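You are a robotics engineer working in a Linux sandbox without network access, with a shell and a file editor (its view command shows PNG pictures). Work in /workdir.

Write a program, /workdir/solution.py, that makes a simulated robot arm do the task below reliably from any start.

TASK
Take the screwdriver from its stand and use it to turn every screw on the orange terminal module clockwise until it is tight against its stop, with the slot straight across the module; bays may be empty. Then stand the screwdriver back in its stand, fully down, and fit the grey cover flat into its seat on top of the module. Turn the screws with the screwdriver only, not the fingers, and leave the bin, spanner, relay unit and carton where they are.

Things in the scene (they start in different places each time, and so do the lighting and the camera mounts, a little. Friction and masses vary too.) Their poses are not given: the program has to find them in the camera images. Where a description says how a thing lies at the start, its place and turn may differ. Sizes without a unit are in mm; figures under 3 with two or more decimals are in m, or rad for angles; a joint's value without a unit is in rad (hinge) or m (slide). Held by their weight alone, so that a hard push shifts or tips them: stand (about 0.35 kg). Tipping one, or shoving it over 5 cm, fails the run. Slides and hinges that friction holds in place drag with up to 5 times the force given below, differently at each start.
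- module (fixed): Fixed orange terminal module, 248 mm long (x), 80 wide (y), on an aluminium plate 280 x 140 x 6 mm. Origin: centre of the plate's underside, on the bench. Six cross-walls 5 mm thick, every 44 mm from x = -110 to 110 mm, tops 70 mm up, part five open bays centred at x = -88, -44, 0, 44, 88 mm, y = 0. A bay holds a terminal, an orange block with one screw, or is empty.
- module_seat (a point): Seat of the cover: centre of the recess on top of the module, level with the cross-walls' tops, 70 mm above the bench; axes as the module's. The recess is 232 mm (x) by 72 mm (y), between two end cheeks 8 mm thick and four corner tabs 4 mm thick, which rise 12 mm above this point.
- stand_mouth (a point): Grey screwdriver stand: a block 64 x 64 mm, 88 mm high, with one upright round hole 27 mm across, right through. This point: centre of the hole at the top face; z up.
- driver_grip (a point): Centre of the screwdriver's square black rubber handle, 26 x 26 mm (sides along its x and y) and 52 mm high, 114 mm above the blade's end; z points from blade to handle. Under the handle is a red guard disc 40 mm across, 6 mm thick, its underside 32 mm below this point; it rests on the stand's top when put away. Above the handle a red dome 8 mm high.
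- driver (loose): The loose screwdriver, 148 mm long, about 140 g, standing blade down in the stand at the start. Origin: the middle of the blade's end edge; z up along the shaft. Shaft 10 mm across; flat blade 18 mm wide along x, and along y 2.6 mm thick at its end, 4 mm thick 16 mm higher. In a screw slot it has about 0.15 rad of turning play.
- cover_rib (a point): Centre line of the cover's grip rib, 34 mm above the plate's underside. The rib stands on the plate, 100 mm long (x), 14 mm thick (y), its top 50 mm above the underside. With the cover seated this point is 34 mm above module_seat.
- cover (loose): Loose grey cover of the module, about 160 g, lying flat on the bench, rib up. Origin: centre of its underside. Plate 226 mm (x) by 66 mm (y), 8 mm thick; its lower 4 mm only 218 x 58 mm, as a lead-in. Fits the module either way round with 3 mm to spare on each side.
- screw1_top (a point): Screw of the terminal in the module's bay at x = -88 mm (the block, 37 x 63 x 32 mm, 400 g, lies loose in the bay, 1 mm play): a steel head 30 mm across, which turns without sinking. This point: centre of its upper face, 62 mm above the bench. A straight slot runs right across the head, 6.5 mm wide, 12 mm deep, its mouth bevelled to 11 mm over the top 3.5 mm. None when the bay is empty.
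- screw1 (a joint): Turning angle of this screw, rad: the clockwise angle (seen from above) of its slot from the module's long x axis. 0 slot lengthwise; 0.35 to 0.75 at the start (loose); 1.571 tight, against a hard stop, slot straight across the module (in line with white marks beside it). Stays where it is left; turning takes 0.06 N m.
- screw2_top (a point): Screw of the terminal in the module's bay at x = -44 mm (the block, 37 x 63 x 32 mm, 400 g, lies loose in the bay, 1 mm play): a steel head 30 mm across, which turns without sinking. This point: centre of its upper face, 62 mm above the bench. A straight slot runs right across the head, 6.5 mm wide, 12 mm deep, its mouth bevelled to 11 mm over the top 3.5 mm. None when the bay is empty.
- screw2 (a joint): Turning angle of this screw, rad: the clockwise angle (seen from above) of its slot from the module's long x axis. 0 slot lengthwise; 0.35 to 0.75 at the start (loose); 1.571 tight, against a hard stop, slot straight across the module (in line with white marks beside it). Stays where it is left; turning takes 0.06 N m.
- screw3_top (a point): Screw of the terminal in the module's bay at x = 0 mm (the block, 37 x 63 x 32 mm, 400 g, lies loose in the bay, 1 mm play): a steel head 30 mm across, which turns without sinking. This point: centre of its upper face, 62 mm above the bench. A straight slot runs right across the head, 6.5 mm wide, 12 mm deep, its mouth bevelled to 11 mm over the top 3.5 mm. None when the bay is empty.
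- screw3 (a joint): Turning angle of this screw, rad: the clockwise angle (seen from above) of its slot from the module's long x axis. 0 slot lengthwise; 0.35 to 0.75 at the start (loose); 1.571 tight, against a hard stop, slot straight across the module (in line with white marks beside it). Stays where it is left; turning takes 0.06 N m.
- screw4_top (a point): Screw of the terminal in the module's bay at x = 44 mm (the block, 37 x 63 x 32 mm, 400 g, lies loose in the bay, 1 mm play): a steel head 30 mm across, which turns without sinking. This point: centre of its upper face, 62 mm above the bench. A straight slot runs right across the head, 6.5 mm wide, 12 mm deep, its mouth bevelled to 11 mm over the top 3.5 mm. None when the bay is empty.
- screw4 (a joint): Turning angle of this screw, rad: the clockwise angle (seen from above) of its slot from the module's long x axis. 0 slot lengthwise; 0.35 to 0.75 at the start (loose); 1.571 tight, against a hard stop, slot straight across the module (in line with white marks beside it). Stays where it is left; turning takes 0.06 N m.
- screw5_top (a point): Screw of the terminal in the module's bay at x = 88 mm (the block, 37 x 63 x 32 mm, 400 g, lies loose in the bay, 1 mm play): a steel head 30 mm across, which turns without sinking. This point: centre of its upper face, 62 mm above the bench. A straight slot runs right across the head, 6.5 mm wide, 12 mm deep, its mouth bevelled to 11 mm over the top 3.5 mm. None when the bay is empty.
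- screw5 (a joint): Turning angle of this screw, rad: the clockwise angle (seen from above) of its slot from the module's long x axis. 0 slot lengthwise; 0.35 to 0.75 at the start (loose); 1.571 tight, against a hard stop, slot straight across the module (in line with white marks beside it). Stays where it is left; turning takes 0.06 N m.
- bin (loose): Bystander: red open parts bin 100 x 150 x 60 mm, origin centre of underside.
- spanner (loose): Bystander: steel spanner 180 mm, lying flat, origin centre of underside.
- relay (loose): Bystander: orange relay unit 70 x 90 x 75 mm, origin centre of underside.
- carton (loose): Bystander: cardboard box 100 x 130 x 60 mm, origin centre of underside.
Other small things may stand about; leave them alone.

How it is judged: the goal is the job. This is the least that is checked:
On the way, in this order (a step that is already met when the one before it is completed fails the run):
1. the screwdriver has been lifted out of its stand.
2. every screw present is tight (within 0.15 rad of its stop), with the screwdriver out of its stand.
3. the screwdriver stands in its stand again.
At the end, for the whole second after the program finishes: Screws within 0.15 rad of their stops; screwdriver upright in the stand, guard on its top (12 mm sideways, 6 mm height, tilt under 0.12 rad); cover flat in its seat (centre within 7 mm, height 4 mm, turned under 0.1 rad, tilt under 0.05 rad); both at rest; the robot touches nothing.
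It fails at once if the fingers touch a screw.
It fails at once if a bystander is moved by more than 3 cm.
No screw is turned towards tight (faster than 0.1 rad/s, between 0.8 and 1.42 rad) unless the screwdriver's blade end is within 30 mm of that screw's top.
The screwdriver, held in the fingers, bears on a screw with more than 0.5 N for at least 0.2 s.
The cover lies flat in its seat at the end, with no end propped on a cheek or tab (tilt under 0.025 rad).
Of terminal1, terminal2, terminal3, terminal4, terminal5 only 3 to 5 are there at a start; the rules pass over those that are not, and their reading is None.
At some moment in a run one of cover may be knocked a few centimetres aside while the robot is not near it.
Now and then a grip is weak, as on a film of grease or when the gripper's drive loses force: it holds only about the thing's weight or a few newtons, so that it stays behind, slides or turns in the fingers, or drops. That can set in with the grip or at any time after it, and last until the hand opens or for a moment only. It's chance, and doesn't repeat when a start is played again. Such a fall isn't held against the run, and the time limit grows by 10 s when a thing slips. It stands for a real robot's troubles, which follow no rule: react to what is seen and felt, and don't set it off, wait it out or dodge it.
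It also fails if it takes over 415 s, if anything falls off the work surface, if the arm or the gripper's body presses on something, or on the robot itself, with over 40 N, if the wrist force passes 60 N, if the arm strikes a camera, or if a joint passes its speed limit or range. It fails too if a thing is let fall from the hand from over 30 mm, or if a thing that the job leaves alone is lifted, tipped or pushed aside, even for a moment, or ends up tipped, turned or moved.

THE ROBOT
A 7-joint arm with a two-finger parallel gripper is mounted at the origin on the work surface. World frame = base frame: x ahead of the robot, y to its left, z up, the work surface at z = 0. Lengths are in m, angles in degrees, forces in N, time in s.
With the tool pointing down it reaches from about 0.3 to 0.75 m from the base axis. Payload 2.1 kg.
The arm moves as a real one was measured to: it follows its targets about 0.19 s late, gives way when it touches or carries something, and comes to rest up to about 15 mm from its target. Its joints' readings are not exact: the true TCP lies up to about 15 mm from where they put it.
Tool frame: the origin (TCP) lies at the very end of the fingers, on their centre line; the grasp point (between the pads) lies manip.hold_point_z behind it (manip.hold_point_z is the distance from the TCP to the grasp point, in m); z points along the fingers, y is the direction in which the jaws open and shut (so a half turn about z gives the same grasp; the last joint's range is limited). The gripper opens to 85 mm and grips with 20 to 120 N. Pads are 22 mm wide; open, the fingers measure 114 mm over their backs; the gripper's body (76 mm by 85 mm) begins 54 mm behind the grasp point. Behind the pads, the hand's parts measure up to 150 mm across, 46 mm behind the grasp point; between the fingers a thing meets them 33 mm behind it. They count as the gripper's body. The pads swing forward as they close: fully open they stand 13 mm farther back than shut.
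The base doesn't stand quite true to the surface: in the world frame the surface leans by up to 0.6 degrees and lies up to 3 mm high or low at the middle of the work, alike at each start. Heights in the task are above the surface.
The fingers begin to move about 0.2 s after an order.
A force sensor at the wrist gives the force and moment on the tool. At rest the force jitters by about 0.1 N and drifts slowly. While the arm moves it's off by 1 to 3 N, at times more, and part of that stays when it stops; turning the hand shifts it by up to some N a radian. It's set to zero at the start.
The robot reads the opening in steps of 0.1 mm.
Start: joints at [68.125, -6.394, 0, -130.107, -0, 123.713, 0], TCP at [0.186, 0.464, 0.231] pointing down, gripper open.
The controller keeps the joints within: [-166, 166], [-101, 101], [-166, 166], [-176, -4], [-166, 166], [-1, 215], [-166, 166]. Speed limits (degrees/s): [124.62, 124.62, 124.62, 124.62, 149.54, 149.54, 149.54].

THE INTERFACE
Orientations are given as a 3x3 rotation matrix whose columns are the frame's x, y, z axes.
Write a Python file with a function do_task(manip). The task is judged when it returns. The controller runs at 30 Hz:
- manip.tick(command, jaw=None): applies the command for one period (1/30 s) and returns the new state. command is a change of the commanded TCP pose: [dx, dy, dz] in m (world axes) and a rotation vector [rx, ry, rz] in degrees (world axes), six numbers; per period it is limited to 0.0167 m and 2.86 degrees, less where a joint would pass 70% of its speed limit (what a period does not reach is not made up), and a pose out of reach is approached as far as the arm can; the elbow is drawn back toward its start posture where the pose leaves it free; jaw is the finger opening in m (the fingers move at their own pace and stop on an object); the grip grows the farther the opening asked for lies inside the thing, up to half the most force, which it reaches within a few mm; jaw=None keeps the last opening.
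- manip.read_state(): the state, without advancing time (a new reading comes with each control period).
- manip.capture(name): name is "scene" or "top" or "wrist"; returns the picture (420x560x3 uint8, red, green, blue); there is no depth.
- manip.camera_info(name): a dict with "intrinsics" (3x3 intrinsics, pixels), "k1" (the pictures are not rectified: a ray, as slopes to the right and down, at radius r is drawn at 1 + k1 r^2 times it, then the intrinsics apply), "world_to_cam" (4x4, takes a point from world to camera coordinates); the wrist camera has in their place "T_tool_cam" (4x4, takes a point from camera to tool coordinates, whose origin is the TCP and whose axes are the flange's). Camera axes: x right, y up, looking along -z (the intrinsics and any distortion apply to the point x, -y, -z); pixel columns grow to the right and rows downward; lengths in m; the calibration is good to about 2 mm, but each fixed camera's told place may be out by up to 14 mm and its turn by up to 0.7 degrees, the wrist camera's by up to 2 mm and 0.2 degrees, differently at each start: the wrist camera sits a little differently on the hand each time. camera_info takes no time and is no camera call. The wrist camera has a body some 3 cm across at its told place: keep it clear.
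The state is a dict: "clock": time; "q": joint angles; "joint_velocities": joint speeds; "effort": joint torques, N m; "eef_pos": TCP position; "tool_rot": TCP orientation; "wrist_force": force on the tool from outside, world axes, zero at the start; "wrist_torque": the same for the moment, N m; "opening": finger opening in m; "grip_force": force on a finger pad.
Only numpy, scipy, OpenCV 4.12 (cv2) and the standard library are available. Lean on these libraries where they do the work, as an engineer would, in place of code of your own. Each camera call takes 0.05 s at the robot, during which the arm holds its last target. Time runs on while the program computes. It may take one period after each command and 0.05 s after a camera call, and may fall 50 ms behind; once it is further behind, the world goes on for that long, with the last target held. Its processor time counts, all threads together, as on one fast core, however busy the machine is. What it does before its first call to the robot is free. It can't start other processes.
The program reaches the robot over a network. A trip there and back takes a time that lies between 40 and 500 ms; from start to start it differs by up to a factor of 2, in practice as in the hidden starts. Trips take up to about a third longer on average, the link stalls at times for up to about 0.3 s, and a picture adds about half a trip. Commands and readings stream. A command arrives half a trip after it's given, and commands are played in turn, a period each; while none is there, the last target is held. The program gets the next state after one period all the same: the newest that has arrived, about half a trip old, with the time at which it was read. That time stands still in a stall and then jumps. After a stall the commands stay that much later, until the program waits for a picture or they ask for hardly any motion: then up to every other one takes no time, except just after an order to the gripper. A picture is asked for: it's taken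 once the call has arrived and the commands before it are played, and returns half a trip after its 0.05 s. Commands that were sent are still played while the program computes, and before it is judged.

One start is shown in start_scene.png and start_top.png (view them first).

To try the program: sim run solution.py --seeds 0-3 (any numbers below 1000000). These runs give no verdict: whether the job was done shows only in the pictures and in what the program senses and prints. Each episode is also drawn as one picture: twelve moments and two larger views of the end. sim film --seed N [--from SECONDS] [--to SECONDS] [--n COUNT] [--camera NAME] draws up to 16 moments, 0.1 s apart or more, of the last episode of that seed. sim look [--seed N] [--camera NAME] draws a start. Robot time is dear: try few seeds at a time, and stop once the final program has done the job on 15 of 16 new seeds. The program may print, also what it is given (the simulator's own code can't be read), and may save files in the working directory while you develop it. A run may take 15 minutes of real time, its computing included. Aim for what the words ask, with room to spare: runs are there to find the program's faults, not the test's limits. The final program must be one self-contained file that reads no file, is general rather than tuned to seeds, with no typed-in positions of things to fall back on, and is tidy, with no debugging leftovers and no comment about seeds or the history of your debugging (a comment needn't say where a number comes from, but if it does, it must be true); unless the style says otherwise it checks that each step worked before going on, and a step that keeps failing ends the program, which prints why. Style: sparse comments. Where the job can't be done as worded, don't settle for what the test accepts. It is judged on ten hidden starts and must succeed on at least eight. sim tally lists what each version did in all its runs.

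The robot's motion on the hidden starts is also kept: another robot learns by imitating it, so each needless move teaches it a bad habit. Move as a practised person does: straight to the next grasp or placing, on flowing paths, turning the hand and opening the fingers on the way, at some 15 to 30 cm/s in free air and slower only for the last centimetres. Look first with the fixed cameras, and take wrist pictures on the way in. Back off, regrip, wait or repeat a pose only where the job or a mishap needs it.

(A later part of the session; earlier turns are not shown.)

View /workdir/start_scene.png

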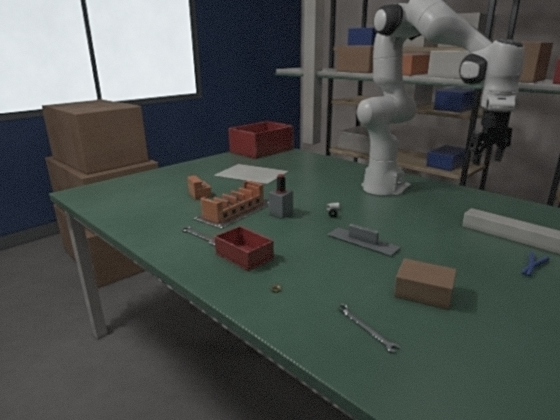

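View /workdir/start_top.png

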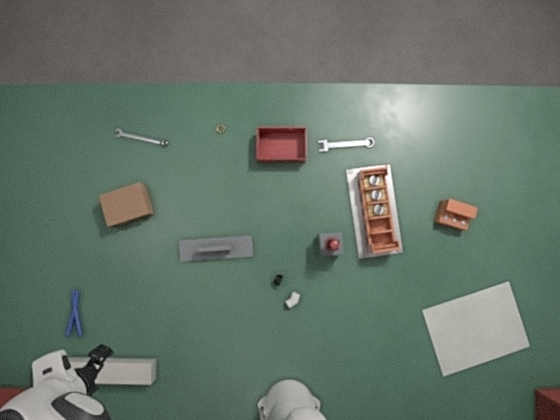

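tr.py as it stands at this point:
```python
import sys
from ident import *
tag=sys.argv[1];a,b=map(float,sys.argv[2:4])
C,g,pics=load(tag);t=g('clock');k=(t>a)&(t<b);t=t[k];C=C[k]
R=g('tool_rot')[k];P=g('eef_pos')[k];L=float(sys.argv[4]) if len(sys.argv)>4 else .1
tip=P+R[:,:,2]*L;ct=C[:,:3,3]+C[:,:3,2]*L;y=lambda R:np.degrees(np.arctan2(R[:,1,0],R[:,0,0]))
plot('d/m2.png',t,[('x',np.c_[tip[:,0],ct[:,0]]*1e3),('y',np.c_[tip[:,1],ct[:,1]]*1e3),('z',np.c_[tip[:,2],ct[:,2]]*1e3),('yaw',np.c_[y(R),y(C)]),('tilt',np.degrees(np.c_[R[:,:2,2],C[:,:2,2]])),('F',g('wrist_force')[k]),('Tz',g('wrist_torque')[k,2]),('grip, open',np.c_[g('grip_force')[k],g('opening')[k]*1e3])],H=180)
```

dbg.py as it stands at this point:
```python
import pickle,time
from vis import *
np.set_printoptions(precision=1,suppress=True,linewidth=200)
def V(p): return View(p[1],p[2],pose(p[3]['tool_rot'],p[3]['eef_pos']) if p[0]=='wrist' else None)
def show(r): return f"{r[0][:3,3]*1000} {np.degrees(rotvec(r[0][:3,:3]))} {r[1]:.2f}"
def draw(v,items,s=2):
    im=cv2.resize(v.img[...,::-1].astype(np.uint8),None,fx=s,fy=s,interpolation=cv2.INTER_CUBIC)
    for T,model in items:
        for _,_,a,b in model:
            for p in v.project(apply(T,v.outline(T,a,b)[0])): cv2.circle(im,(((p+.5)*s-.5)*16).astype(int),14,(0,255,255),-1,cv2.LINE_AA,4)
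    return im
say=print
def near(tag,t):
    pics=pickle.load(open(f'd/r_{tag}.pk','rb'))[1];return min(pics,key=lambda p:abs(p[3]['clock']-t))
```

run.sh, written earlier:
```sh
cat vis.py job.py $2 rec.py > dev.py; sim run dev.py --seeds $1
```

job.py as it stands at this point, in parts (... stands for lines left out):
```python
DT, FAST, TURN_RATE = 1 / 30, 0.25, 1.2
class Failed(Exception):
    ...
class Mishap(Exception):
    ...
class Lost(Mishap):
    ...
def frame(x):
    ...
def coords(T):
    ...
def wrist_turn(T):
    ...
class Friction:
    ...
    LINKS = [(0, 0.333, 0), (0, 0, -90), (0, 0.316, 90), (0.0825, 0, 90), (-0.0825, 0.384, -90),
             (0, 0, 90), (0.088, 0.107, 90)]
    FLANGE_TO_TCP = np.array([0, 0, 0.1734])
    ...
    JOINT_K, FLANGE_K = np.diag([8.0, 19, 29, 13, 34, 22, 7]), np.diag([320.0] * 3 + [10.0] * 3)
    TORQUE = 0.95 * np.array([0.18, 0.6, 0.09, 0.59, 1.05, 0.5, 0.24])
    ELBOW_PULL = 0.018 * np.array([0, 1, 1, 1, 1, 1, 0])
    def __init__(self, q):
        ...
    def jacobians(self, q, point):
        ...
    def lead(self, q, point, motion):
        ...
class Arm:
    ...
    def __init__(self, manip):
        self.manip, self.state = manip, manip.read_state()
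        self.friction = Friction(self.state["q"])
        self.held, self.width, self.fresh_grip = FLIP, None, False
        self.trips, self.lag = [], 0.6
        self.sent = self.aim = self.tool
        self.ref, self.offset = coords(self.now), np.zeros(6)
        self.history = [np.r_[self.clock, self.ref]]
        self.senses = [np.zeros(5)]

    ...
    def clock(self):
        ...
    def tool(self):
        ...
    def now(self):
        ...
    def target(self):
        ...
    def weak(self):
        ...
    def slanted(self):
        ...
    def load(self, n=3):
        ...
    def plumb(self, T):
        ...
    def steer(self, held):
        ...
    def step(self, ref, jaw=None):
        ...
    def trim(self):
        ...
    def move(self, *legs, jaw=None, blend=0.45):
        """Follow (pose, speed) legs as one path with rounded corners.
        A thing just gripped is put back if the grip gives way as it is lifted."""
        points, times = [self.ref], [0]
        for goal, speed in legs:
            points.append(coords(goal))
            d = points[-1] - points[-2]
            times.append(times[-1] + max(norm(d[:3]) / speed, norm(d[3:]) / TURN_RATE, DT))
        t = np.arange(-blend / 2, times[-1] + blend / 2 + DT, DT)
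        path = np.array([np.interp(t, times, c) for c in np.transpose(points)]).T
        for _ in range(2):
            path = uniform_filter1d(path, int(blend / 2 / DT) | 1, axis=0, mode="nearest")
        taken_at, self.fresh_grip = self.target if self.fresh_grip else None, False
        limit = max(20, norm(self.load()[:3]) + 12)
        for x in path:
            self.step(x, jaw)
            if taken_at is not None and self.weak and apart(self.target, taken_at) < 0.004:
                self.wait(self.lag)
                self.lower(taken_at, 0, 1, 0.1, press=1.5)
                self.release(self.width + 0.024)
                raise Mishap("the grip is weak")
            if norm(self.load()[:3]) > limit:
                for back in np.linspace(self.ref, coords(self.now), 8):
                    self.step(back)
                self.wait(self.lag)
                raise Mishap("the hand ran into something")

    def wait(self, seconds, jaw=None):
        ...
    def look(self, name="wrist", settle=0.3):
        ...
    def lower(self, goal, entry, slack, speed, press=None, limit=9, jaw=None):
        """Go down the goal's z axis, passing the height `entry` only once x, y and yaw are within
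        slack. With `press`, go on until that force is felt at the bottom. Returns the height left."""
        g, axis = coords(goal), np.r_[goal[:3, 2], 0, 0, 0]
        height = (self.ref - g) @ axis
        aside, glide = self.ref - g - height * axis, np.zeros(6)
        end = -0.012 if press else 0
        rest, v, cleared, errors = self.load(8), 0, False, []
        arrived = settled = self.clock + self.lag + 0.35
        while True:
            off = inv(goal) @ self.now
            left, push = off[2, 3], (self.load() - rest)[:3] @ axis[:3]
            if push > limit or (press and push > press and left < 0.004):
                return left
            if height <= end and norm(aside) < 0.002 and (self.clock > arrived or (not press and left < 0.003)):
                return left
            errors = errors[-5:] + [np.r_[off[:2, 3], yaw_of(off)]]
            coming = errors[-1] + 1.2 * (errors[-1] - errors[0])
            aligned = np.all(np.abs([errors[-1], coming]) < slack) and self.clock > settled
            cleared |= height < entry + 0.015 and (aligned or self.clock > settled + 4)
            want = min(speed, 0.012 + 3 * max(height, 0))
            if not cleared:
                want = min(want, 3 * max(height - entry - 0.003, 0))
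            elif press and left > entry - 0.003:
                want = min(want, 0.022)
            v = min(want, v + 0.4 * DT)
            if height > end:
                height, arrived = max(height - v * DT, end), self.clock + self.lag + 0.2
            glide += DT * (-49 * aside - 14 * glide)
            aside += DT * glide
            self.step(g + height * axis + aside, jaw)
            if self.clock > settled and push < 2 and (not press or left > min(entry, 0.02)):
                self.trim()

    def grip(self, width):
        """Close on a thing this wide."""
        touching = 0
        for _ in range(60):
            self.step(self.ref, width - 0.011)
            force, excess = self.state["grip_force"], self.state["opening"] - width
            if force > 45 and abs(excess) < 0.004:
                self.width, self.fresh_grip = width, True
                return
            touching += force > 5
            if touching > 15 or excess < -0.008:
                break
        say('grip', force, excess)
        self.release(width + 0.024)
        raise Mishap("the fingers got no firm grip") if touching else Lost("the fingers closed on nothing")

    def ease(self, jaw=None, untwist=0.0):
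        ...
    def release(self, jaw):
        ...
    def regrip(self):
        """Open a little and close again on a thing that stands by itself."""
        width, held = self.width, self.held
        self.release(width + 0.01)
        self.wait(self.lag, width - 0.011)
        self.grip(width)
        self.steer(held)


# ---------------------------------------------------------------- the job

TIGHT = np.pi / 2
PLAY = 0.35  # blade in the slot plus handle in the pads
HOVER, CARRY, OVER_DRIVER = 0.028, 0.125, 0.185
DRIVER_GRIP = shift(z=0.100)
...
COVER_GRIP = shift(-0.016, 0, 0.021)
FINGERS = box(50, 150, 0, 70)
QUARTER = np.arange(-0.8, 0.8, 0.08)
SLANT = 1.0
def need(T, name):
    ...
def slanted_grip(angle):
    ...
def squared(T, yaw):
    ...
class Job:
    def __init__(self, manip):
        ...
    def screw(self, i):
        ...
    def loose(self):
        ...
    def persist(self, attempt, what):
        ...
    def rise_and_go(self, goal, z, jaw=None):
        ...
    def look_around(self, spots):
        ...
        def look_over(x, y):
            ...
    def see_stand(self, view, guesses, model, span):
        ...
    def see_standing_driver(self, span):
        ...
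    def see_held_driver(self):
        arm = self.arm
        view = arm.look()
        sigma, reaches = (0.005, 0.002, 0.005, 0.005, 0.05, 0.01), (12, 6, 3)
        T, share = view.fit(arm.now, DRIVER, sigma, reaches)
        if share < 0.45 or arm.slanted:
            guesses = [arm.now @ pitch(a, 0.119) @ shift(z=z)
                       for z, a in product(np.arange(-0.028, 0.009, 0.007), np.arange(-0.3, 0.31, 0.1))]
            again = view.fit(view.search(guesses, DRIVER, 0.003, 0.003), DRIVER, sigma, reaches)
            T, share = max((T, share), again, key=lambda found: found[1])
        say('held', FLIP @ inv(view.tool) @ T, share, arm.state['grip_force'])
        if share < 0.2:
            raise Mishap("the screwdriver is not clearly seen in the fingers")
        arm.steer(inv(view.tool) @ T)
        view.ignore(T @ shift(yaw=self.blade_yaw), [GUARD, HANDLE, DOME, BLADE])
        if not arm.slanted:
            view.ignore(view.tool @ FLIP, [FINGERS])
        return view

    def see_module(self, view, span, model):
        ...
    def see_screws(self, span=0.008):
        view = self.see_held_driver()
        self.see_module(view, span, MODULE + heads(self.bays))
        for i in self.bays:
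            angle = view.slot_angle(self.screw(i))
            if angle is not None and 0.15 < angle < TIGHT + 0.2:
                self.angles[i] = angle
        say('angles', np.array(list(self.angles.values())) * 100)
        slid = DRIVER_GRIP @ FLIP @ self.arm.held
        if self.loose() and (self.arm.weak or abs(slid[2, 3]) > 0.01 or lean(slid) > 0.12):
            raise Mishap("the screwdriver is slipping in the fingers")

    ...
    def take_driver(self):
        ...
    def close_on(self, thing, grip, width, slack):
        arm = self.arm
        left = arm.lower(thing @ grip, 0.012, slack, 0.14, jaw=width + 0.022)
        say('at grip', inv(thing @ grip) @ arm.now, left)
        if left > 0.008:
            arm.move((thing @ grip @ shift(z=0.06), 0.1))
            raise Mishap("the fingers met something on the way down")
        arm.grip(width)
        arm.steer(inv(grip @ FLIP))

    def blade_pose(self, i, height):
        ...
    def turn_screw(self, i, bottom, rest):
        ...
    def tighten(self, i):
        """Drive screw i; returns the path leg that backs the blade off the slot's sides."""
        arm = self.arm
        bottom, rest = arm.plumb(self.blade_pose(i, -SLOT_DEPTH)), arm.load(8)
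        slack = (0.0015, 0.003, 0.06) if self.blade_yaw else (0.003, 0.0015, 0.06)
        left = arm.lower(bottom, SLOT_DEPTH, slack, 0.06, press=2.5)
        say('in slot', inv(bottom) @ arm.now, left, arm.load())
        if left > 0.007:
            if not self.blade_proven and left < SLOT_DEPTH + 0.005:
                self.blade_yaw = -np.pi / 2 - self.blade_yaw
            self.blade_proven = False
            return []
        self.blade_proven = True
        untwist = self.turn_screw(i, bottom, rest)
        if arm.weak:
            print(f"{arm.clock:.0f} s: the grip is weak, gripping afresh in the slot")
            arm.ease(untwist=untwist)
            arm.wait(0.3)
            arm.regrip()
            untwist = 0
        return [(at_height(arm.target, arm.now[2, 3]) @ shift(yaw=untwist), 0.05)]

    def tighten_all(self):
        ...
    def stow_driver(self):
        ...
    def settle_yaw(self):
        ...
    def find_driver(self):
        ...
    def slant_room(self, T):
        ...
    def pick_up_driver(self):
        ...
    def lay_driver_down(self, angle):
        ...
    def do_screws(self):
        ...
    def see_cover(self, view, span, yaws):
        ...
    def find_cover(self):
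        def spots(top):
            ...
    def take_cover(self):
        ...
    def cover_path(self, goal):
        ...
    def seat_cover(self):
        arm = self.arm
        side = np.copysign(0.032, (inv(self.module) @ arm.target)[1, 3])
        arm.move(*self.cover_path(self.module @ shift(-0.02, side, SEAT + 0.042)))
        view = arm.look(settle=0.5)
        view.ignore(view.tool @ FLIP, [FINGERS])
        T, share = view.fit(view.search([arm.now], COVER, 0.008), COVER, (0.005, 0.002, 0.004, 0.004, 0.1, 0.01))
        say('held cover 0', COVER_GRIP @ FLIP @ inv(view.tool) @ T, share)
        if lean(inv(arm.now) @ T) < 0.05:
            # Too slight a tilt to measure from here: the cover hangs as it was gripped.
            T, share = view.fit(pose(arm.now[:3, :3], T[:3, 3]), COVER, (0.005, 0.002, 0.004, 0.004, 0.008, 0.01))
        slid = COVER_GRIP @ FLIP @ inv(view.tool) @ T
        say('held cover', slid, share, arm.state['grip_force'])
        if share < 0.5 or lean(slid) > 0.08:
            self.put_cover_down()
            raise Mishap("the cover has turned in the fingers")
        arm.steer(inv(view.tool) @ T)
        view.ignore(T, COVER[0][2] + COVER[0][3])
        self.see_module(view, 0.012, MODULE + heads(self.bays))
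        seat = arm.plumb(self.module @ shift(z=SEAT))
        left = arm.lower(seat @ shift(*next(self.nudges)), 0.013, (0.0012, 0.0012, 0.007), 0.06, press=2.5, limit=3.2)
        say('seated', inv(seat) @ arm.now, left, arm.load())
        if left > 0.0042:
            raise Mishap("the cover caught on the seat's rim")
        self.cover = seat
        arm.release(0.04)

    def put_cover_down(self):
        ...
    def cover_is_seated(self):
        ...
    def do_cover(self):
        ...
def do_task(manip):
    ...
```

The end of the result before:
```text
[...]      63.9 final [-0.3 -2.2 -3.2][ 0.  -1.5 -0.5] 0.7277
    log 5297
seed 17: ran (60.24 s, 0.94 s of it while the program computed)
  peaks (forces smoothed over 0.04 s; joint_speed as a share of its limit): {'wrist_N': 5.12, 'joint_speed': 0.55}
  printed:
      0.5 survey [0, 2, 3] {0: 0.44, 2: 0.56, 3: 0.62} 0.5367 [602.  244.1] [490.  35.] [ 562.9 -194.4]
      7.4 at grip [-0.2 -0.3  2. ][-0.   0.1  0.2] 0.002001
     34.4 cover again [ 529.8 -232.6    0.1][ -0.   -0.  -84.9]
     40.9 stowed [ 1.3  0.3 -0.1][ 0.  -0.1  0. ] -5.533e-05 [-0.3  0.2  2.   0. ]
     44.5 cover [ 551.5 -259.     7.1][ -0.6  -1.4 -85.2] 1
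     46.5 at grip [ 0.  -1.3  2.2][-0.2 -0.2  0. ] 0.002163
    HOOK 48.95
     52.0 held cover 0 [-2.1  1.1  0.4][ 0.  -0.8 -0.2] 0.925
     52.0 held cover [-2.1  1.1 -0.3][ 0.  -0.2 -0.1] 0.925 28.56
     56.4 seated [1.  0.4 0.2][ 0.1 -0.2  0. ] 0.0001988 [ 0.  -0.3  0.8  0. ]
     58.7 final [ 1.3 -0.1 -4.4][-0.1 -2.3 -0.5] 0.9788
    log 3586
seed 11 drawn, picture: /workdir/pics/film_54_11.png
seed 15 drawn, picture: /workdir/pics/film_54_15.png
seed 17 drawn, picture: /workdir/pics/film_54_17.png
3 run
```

```bash
cd /workdir && python3 tr.py 5297 55 62 0.02
```

View /workdir/d/m2.png

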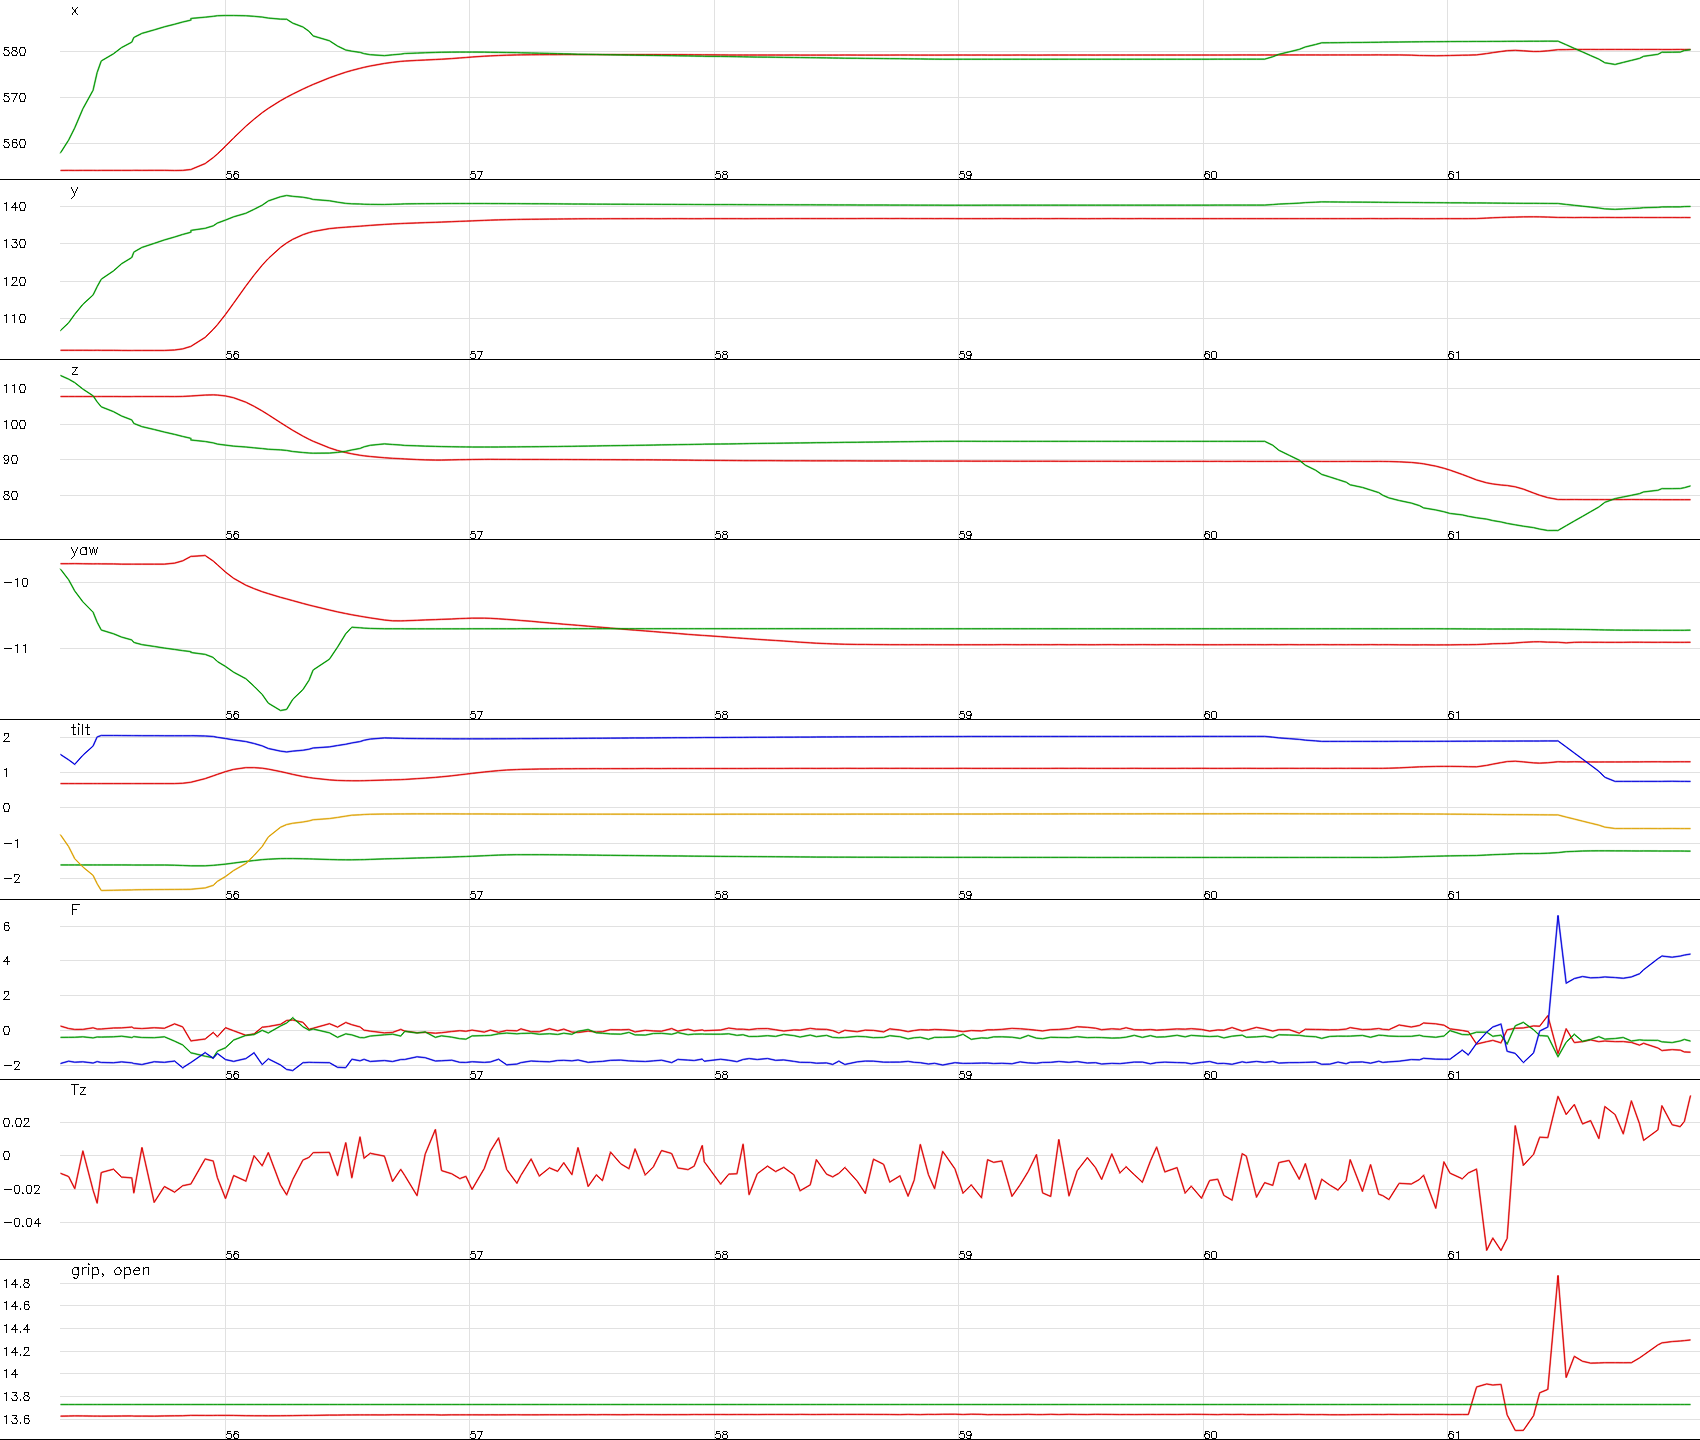

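```bash
cd /workdir && cp d/r_2067.pk d/slid.pk && python3 - <<'E'
s=open('job.py').read()
def rep(a,b):
    global s
    assert s.count(a)==1,(s.count(a),a)
    s=s.replace(a,b)
rep("(not press or left > min(entry, 0.02)):","not (press and cleared and left < min(entry, 0.02)):")
a=s.index("        T, share = view.fit(view.search([arm.now], COVER");b=s.index("        arm.steer(inv(view.tool) @ T)\n        view.ignore(T, COVER")
s=s[:a]+'''        gripped = view.tool @ inv(COVER_GRIP @ FLIP)
        T = view.search([gripped @ shift(z=z) for z in np.arange(-0.028, 0.003, 0.003)], COVER, 0.008)
        T, share = view.fit(T, COVER, (0.005, 0.002, 0.004, 0.004, 0.1, 0.01))
        say('held cover 0', inv(gripped) @ T, share)
        if share < 0.5 or lean(inv(gripped) @ T) > 0.08:
            self.put_cover_down()
            raise Mishap("the cover has turned in the fingers")
        if lean(inv(gripped) @ T) < 0.05:
            # Too slight a tilt to measure from here: the cover hangs as it was gripped.
            T, share = view.fit(pose(gripped[:3, :3], T[:3, 3]), COVER, (0.005, 0.002, 0.004, 0.004, 0.008, 0.01))
        say('held cover', inv(gripped) @ T, share, arm.state['grip_force'])
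'''+s[b:]
rep("0.013, (0.0012, 0.0012, 0.007)","0.014, (0.0012, 0.0012, 0.007)")
open('job.py','w').write(s)
E
cat > t12.py <<'E'
from dbg import *
import glob
exec(open('job.py').read())
for f in ['d/slid.pk']+sorted(glob.glob('d/r_*.pk')):
    for p in pickle.load(open(f,'rb'))[1]:
        if p[0]=='wrist' and abs(p[3]['opening']-.013)<.002:
            view=V(p);view.ignore(view.tool @ FLIP, [FINGERS]);t=time.process_time()
            gripped = view.tool @ inv(COVER_GRIP @ FLIP)
            T = view.search([gripped @ shift(z=z) for z in np.arange(-0.028, 0.003, 0.003)], COVER, 0.008)
            T, share = view.fit(T, COVER, (0.005, 0.002, 0.004, 0.004, 0.1, 0.01))
            T2, share2 = view.fit(pose(gripped[:3, :3], T[:3, 3]), COVER, (0.005, 0.002, 0.004, 0.004, 0.008, 0.01))
            print(f,'%.0f'%p[3]['clock'],show((inv(gripped)@T,share)),'|',show((inv(gripped)@T2,share2)),'%.2f'%(time.process_time()-t))
E
python3 t12.py
```

```text
d/slid.pk 53 [-0.9  1.8 -1.1] [ 0.  -0.6  0.1] 0.85 | [-0.9  1.8 -1.9] [ 0.  -0.   0.1] 0.85 0.05
d/slid.pk 59 [ -2.4   2.1 -17.6] [0.  0.4 0.1] 0.85 | [ -2.4   2.  -17.1] [0.  0.1 0. ] 0.84 0.05
d/slid.pk 63 [ -2.4   2.2 -17.7] [0.  0.4 0.1] 0.82 | [ -2.4   2.1 -17.3] [0.  0.1 0.1] 0.83 0.05
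d/slid.pk 66 [ -2.4   2.1 -17.4] [-0.   0.3  0.1] 0.85 | [ -2.4   2.  -17.1] [0. 0. 0.] 0.84 0.05
d/slid.pk 69 [ -2.4   2.  -17.6] [0.  0.4 0.1] 0.84 | [ -2.4   2.  -17.2] [0.  0.1 0. ] 0.84 0.05
d/slid.pk 72 [ -1.5   0.7 -11.9] [ 0.  -0.2 -0.1] 0.95 | [ -1.5   0.7 -12.1] [ 0.  -0.1 -0.1] 0.95 0.05
d/slid.pk 74 [ -4.    1.7 -16.9] [-0.   1.3 -0.1] 0.85 | [ -4.    1.8 -15.4] [-0.   0.2 -0. ] 0.86 0.05
d/slid.pk 77 [ -4.    1.7 -17. ] [-0.   1.3 -0.1] 0.87 | [ -4.    1.8 -15.6] [-0.   0.3 -0.1] 0.87 0.05
d/slid.pk 80 [ -4.1   1.7 -17.5] [-0.   1.7 -0.1] 0.87 | [ -4.    1.8 -15.5] [-0.   0.3 -0.1] 0.87 0.05
d/slid.pk 83 [ -4.    1.7 -16.7] [-0.   1.1 -0.1] 0.87 | [ -4.    1.8 -15.5] [-0.   0.2 -0. ] 0.87 0.05
d/r_0917.pk 121 [ 0.5  1.2 -8.6] [ 0.  -0.5  0.2] 0.86 | [ 0.5  1.3 -9.1] [-0.  -0.2  0.3] 0.88 0.03
d/r_0950.pk 72 [-3.7  2.  -6.1] [-0.   0.   0.2] 0.98 | [-3.7  2.  -6.1] [-0.  -0.   0.2] 0.98 0.04
d/r_1085.pk 93 [-2.6  0.4 -5.3] [-0. -0. -0.] 0.98 | [-2.6  0.4 -5.3] [-0.  -0.1 -0.1] 0.98 0.04
d/r_1184.pk 56 [-2.1  1.8 -8.5] [ 0.   1.  -0.1] 0.98 | [-2.1  1.7 -7.6] [ 0.   0.3 -0.2] 0.96 0.04
d/r_1509.pk 104 [-0.3  0.8 -4.2] [ 0.  -0.4  0.1] 0.97 | [-0.3  0.8 -4.5] [ 0.  -0.1  0.1] 0.96 0.05
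d/r_1752.pk 49 [ 0.1  0.3 -3.6] [-0.  -0.7  0.3] 0.99 | [ 0.1  0.4 -4.2] [-0.  -0.2  0.3] 0.99 0.05
d/r_2067.pk 53 [-0.9  1.8 -1.1] [ 0.  -0.6  0.1] 0.85 | [-0.9  1.8 -1.9] [ 0.  -0.   0.1] 0.85 0.05
d/r_2067.pk 59 [ -2.4   2.1 -17.6] [0.  0.4 0.1] 0.85 | [ -2.4   2.  -17.1] [0.  0.1 0. ] 0.84 0.06
d/r_2067.pk 63 [ -2.4   2.2 -17.7] [0.  0.4 0.1] 0.82 | [ -2.4   2.1 -17.3] [0.  0.1 0.1] 0.83 0.05
d/r_2067.pk 66 [ -2.4   2.1 -17.4] [-0.   0.3  0.1] 0.85 | [ -2.4   2.  -17.1] [0. 0. 0.] 0.84 0.05
d/r_2067.pk 69 [ -2.4   2.  -17.6] [0.  0.4 0.1] 0.84 | [ -2.4   2.  -17.2] [0.  0.1 0. ] 0.84 0.05
d/r_2067.pk 72 [ -1.5   0.7 -11.9] [ 0.  -0.2 -0.1] 0.95 | [ -1.5   0.7 -12.1] [ 0.  -0.1 -0.1] 0.95 0.05
d/r_2067.pk 74 [ -4.    1.7 -16.9] [-0.   1.3 -0.1] 0.85 | [ -4.    1.8 -15.4] [-0.   0.2 -0. ] 0.86 0.05
d/r_2067.pk 77 [ -4.    1.7 -17. ] [-0.   1.3 -0.1] 0.87 | [ -4.    1.8 -15.6] [-0.   0.3 -0.1] 0.87 0.06
d/r_2067.pk 80 [ -4.1   1.7 -17.5] [-0.   1.7 -0.1] 0.87 | [ -4.    1.8 -15.5] [-0.   0.3 -0.1] 0.87 0.06
d/r_2067.pk 83 [ -4.    1.7 -16.7] [-0.   1.1 -0.1] 0.87 | [ -4.    1.8 -15.5] [-0.   0.2 -0. ] 0.87 0.06
d/r_2108.pk 76 [-6.3  0.6 -6.5] [ 0.  -0.8  0.2] 0.90 | [-6.2  0.6 -7.1] [-0.  -0.3  0.2] 0.90 0.05
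d/r_2737.pk 79 [-3.   2.3 -6.3] [ 0.  -0.3 -0.1] 0.99 | [-3.   2.3 -6.7] [ 0.  -0.1 -0.1] 0.99 0.06
d/r_3567.pk 65 [-1.7  1.5 -4.4] [ 0.  -0.5 -0.1] 0.93 | [-1.7  1.6 -4.8] [ 0.  -0.1 -0.1] 0.95 0.04
d/r_3586.pk 52 [-2.1  1.1  0.4] [-0.  -0.8 -0.2] 0.93 | [-2.1  1.1 -0.3] [ 0.  -0.2 -0.1] 0.93 0.04
d/r_3657.pk 85 [-1.5 -0.4 -7.2] [-0.  -0.1  0.1] 0.82 | [-1.5 -0.4 -7.3] [-0.  -0.1  0. ] 0.82 0.05
d/r_4764.pk 110 [-3.6  1.5 -4.6] [-0.  -0.3 -0.1] 0.83 | [-3.6  1.5 -5. ] [-0.  -0.  -0.1] 0.83 0.04
d/r_5297.pk 55 [-1.3 -0.7 -2.3] [ 0.  -0.5  0.1] 0.91 | [-1.4 -0.7 -2.9] [ 0.  -0.1  0.1] 0.91 0.05
d/r_5777.pk 121 [-4.   1.1 -7.4] [-0.  -0.4  0.2] 0.88 | [-4.   1.1 -7.7] [-0.  -0.2  0.2] 0.88 0.07
d/r_6017.pk 83 [-1.7  2.1 -4.8] [-0.  -0.5  0. ] 0.95 | [-1.7  2.2 -5.4] [-0.  -0.1  0.1] 0.95 0.06
d/r_6206.pk 69 [-6.1  2.  -5.9] [-0.  -1.4  0.1] 0.87 | [-6.   2.1 -7.3] [-0.  -0.3  0.1] 0.86 0.06
d/r_8409.pk 58 [-3.6  0.9 -7.3] [-0.  -0.3  0.2] 0.88 | [-3.6  0.9 -7.5] [-0.  -0.1  0.2] 0.88 0.04
d/r_9811.pk 77 [-4.1  1.  -8.6] [-0.   0.4 -0.1] 0.84 | [-4.1  1.  -8.1] [-0.   0.  -0.1] 0.84 0.05
```

```bash
cd /workdir && python3 - <<'E'
s=open('job.py').read()
def rep(a,b):
    global s
    assert s.count(a)==1,(s.count(a),a)
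    s=s.replace(a,b)
rep('''A thing just gripped is put back if the grip gives way as it is lifted."""''','''A thing just gripped is put back and gripped afresh if the grip gives way as it is lifted."""''')
rep('''                self.wait(self.lag)
                self.lower(taken_at, 0, 1, 0.1, press=1.5)
                self.release(self.width + 0.024)
                raise Mishap("the grip is weak")
''','''                if self.ref[2] > taken_at[2, 3] + 0.004:
                    self.wait(self.lag)
                    if self.lower(taken_at, 0, 1, 0.1, press=1.5) > 0.02:
                        raise Mishap("the grip is weak and the thing will not go back")
                self.regrip()
                return self.move(*legs, jaw=jaw, blend=blend)
''')
rep('''        width, held = self.width, self.held
        self.release(width + 0.01)
        self.wait(self.lag, width - 0.011)
        self.grip(width)
        self.steer(held)
''','''        width, held = self.width, self.held
        while self.width is None or self.weak or self.held is held:
            self.regrips += 1
            if self.regrips > 12:
                raise Failed("the grip keeps failing")
            print(f"{self.clock:.0f} s: the grip is weak, gripping afresh")
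            self.release(width + 0.01)
            self.wait(self.lag, width - 0.011)
            self.grip(width)
        self.steer(held)
''')
# simpler form
rep('''        while self.width is None or self.weak or self.held is held:
            self.regrips += 1
            if self.regrips > 12:
                raise Failed("the grip keeps failing")
            print(f"{self.clock:.0f} s: the grip is weak, gripping afresh")
            self.release(width + 0.01)
            self.wait(self.lag, width - 0.011)
            self.grip(width)
        self.steer(held)
''','''        while self.regrips < 12:
            self.regrips += 1
            print(f"{self.clock:.0f} s: the grip is weak, gripping afresh")
            self.release(width + 0.01)
            self.wait(self.lag, width - 0.011)
            if not self.weak_at(width):
                self.grip(width)
                return self.steer(held)
        raise Failed("the grip keeps failing")
''')
rep('''            if not self.weak_at(width):
                self.grip(width)
                return self.steer(held)
''','''            if self.grip(width):
                return self.steer(held)
''')
rep('''        """Close on a thing this wide."""''','''        """Close on a thing this wide; tells whether the grip is firm."""''')
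rep('''                self.width, self.fresh_grip = width, True
                return
''','''                self.width, self.fresh_grip = width, True
                return True
''')
rep('''            if touching > 15 or excess < -0.008:
                break
        say('grip', force, excess)
        self.release(width + 0.024)
        raise Mishap("the fingers got no firm grip") if touching else Lost("the fingers closed on nothing")
''','''            if excess < -0.008:
                raise Lost("the fingers closed on nothing")
            if touching > 15:
                break
        say('grip', force, excess)
        return False
''')
rep('''        arm.grip(width)
        arm.steer(''','''        if not arm.grip(width):
            arm.release(width + 0.024)
            raise Mishap("the fingers got no firm grip")
        arm.steer(''')
rep("self.held, self.width, self.fresh_grip = FLIP, None, False","self.held, self.width, self.fresh_grip, self.regrips = FLIP, None, False, 0")
rep('''            print(f"{arm.clock:.0f} s: the grip is weak, gripping afresh in the slot")
''','')
rep("(self.arm.weak or abs(slid[2, 3]) > 0.01 or lean(slid) > 0.12)","(abs(slid[2, 3]) > 0.01 or lean(slid) > 0.12)")
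rep("the screwdriver is slipping in the fingers","the screwdriver has slipped in the fingers")
open('job.py','w').write(s)
E
cat > hook4.py <<'E'
_n={'g':0,'held':False}
def HOOK(r,c,jaw):
    st=r.m.read_state();k=int(abs(r.pics[0][2]['world_to_cam'][0][3])*1e6)%10000
    if st['grip_force']>40 and not _n['held']: _n.update(held=True,t0=st['clock'],g=_n['g']+1)
    if st['grip_force']<1: _n['held']=False
    if jaw is not None and jaw>.03: _n['stop']=_n['g']
    plan={3586:{1:0.0,2:0.5,4:0.4},2067:{1:4.0,2:0.0},5297:{1:0.3,2:7.8,4:0.0}}[k]
    if _n['held'] and _n['g'] in plan and _n.get('stop')!=_n['g'] and st['clock']>=_n['t0']+plan[_n['g']]:
        if _n.get('p')!=_n['g']: _n['p']=_n['g'];print('HOOK weak',st['clock'])
        return c,(.0256 if st['opening']>.02 else .0137)
    return c,jaw
E
sh run.sh 11,15,17 hook4.py | grep -v -E "angles|module|stand|driver \["
```

```text
seed 11: ran (72.15 s, 0.98 s of it while the program computed)
  peaks (forces smoothed over 0.04 s; joint_speed as a share of its limit): {'wrist_N': 5.13, 'joint_speed': 0.52}
  printed:
      0.6 survey [0, 1, 2] {0: 0.42, 1: 0.68, 2: 0.44} 0.6117 [561.2 157.5] [665. -15.] [ 579.5 -278.9]
      8.3 at grip [-0.5 -0.   2.4][-0.1  0.1 -0.1] 0.002448
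     12.4 held [ -0.2   0.9 -99.7][-0.4 -0.3  0. ] 0.5359 58.55
    HOOK weak 13.0917
     14.9 in slot [ 0.2 -0.4 -0.7][0.  0.  0.2] -0.000699 [-0.4  0.3  3.   0. ]
     14.9 turned [ 0.2 -0.4 -0.7][0.  0.  0.2] -1.501 0 [ 0.2 -0.6  3.8  1. ]
    16 s: the grip is weak, gripping afresh
    HOOK weak 16.8583
    20 s: the grip is weak, gripping afresh
     22.8 held [  0.    0.9 -97.7][-0.4 -1.1  0.1] 0.5275 58.81
     25.6 in slot [0.1 0.2 1.8][ 0.1 -0.   0. ] 0.001825 [-1.  -0.2  2.3  0. ]
     28.0 turned [-1.5 -5.4  2. ][ -0.7   0.7 -87.9] 0.1487 0.2598 [-1.1 -3.   4.9 45. ]
     30.8 held [  0.3   1.  -99.2][-0.4 -0.9  0.2] 0.5989 58.9
     33.3 in slot [ 0.6 -0.3  0.9][ 0.  -0.  -0.1] 0.0009196 [-0.3  0.1  1.4 -0. ]
     35.5 turned [-0.5 -3.5  1.2][ -0.5   0.1 -72.9] 0.1494 0.1821 [-1.3 -2.1  4.  37.1]
     38.4 held [  0.5   0.9 -97.5][-0.5 -1.4  0.2] 0.5272 58.91
     40.8 in slot [-1.4  1.2  1.9][ 0.  -0.   0.1] 0.001905 [-1.1 -0.2  2.3  0. ]
     43.2 turned [-0.3 -4.   2.3][ -0.5   0.1 -84.8] 0.1567 0.1836 [-1.2 -1.2  4.  33.3]
     45.2 held [  0.6   1.3 -99. ][-0.3 -1.1  0.2] 0.5967 58.91
     45.9 cover again [ 565.6 -247.     0.1][-0.   0.  21.6]
     49.2 held [ -0.5   1.3 -98.9][-0.3 -0.8  0.4] 0.6133 58.91
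     53.1 stowed [ 0.6 -0.2  0.3][-0.  -0.1  0. ] 0.0003401 [-0.9  0.1  1.7 -0. ]
     56.6 cover [ 585.8 -257.5    4.4][-0.7  0.2 21.3] 1
     58.8 at grip [-1.3 -0.   2.4][-0.1  0.1 -0. ] 0.002423
     63.9 held cover 0 [-0.9  1.7 -0.9][ 0.  -0.7  0.1] 0.8481
     63.9 held cover [-0.9  1.7 -1.7][ 0.  -0.1  0.1] 0.8354 59.06
     68.1 seated [ 0.1  0.3 -0.1][ 0.   0.1 -0.2] -0.0001015 [-0.1  0.   1.4  0. ]
     70.6 final [ 0.1 -0.2 -3.5][-0.2 -1.4 -0.6] 0.8474
    log 2067
seed 15: ran (63.62 s, 1.24 s of it while the program computed)
  peaks (forces smoothed over 0.04 s; joint_speed as a share of its limit): {'wrist_N': 5.41, 'joint_speed': 0.6}
  printed:
      0.6 survey [0, 3, 4] {0: 0.5, 3: 0.42, 4: 0.44} 0.6367 [585.  149.9] [590. -10.] [ 655.3 -267.5]
      8.2 at grip [-0.3 -0.7  2.7][-0.1  0.   0.2] 0.0027
    HOOK weak 9.2833
     12.1 held [  0.4  -1.  -98.6][-0.2 -0.6  0.3] 0.4278 45.42
     15.2 in slot [-0.1  0.1 -0. ][ 0.1  0.  -0. ] -1.218e-05 [-0.1 -0.6  2.  -0. ]
     17.7 turned [-1.6 -2.3  0.2][ -0.3   0.3 -85.6] 0.194 0.2026 [-1.5 -2.1  3.8 39. ]
     20.8 held [ -0.3  -1.4 -98. ][-0.2 -0.6  0.2] 0.4278 44.59
     23.0 in slot [-0.2  0.   1.3][0.1 0.  0. ] 0.001291 [-0.5 -0.4  3.4 -0. ]
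     25.7 turned [-0.5 -2.1  1.7][ -0.3  -0.2 -89.1] 0.2154 0.2586 [-1.4 -0.4  3.4 39. ]
     28.9 held [  0.2  -1.3 -99.4][-0.3 -0.4  0.4] 0.3667 44.54
     31.8 in slot [ 0.3 -0.2 -0.2][-0.  -0.1  0. ] -0.0002349 [-0.4 -0.4  1.7 -0. ]
     34.4 turned [-0.2 -2.   0.3][ -0.3  -0.1 -91.2] 0.1961 0.1863 [-1.  -0.2  3.7 34.1]
     36.5 held [  0.8  -1.5 -97.8][-0.5 -0.9  0.8] 0.5604 44.56
     37.2 cover again [ 583.3 -278.1    0.1][-0.   0.  74.8]
     40.2 held [  0.7  -1.6 -97.2][-0.5 -1.1  1.1] 0.544 44.54
     44.2 stowed [ 0.7 -0.6  1. ][ 0.1 -0.  -0. ] 0.001027 [-0.5 -0.   1.7 -0. ]
     48.0 cover [ 588.1 -298.8    7. ][-1.6  1.4 74.7] 1
     50.2 at grip [0.5 0.9 2.5][-0.  -0.1  0.1] 0.002481
     55.5 held cover 0 [-1.3 -0.6 -2.5][ 0.  -0.4  0.1] 0.9
     55.5 held cover [-1.3 -0.6 -2.9][ 0.  -0.1  0.2] 0.9 60.67
    HOOK weak 58.7667
     59.6 seated [-0.2 -0.1  1. ][ 0.   0.  -0.2] 0.001007 [ 0.1 -0.4 -0.   0. ]
     62.1 final [-0.6 -0.  -2.9][-0.  -1.3 -0.5] 0.9424
    log 5297
seed 17: ran (75.02 s, 0.8 s of it while the program computed)
  peaks (forces smoothed over 0.04 s; joint_speed as a share of its limit): {'wrist_N': 5.22, 'joint_speed': 0.56}
  printed:
      0.5 survey [0, 2, 3] {0: 0.44, 2: 0.56, 3: 0.62} 0.5367 [602.  244.1] [490.  35.] [ 562.9 -194.4]
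      7.4 at grip [-0.2 -0.4  2.5][-0.   0.1  0.2] 0.002471
    HOOK weak 8.2
    11 s: the grip is weak, gripping afresh
    HOOK weak 12.475
    14 s: the grip is weak, gripping afresh
     18.6 held [ -0.8   0.7 -98.9][-0.2 -0.4  0.2] 0.5385 58.79
     21.4 in slot [0.3 0.6 1. ][0. 0. 0.] 0.0009988 [-0.2 -0.5  2.2  0. ]
     23.8 turned [ 0.7 -4.3  1.3][ -0.4  -0.2 -84.6] 0.146 0.3057 [-1.5 -2.8  4.1 44.4]
     26.6 held [ -1.1   0.5 -98.8][-0.3 -0.3  0.3] 0.5549 58.85
     28.6 in slot [-0.8  0.7  2.4][ 0.1  0.1 -0.1] 0.002447 [-0.1 -0.1  2.2  0. ]
     31.0 turned [ 2.1 -0.4  2.9][  0.1  -0.3 -82.2] 0.1654 0.3093 [-0.7 -0.6  3.6 50.9]
     33.7 held [ -0.9   0.5 -98.8][-0.3 -0.3  0.3] 0.6264 58.91
     36.3 in slot [0.9 0.1 2. ][ 0.  -0.2  0. ] 0.002018 [-0.2 -0.3  1.4  0. ]
     38.4 turned [ 2.8 -2.4  2.5][ -0.1  -0.4 -75. ] 0.134 0.1855 [-1.2 -0.5  3.7 37.8]
     40.4 held [ -0.7   0.1 -98.8][-0.4 -0.4  0.3] 0.5714 58.94
     41.0 cover again [ 529.5 -232.5    0.1][ -0.   -0.  -85.1]
     43.7 held [ -1.    0.4 -97.6][-0.3 -0.5  0.4] 0.5165 58.98
     47.4 stowed [1.8 0.4 1.1][ 0.1 -0.2  0. ] 0.001054 [-0.2  0.   2.9  0. ]
     51.1 cover [ 551.6 -259.3    7.3][ -0.8  -1.4 -85.2] 1
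     53.1 at grip [ 0.1 -1.4  2.2][-0.2 -0.2  0. ] 0.002155
    HOOK weak 54.2083
    58 s: the grip is weak, gripping afresh
     59.6 grip 14.44 -0.000266
    60 s: the grip is weak, gripping afresh
     61.2 grip 14.43 -0.000266
    61 s: the grip is weak, gripping afresh
     62.7 grip 14.36 -0.000266
    63 s: the grip is weak, gripping afresh
     64.2 grip 14.35 -0.000266
    64 s: the grip is weak, gripping afresh
     65.8 grip 14.35 -0.000266
    66 s: the grip is weak, gripping afresh
     67.3 grip 14.35 -0.000266
    67 s: the grip is weak, gripping afresh
     68.8 grip 14.35 -0.000266
    69 s: the grip is weak, gripping afresh
     70.4 grip 14.35 -0.000266
    70 s: the grip is weak, gripping afresh
     71.9 grip 14.35 -0.000266
    72 s: the grip is weak, gripping afresh
     73.4 grip 14.35 -0.000266
    Stopped: the grip keeps failing
    log 3586
seed 11 drawn, picture: /workdir/pics/film_57_11.png
seed 15 drawn, picture: /workdir/pics/film_57_15.png
seed 17 drawn, picture: /workdir/pics/film_57_17.png
3 run
```

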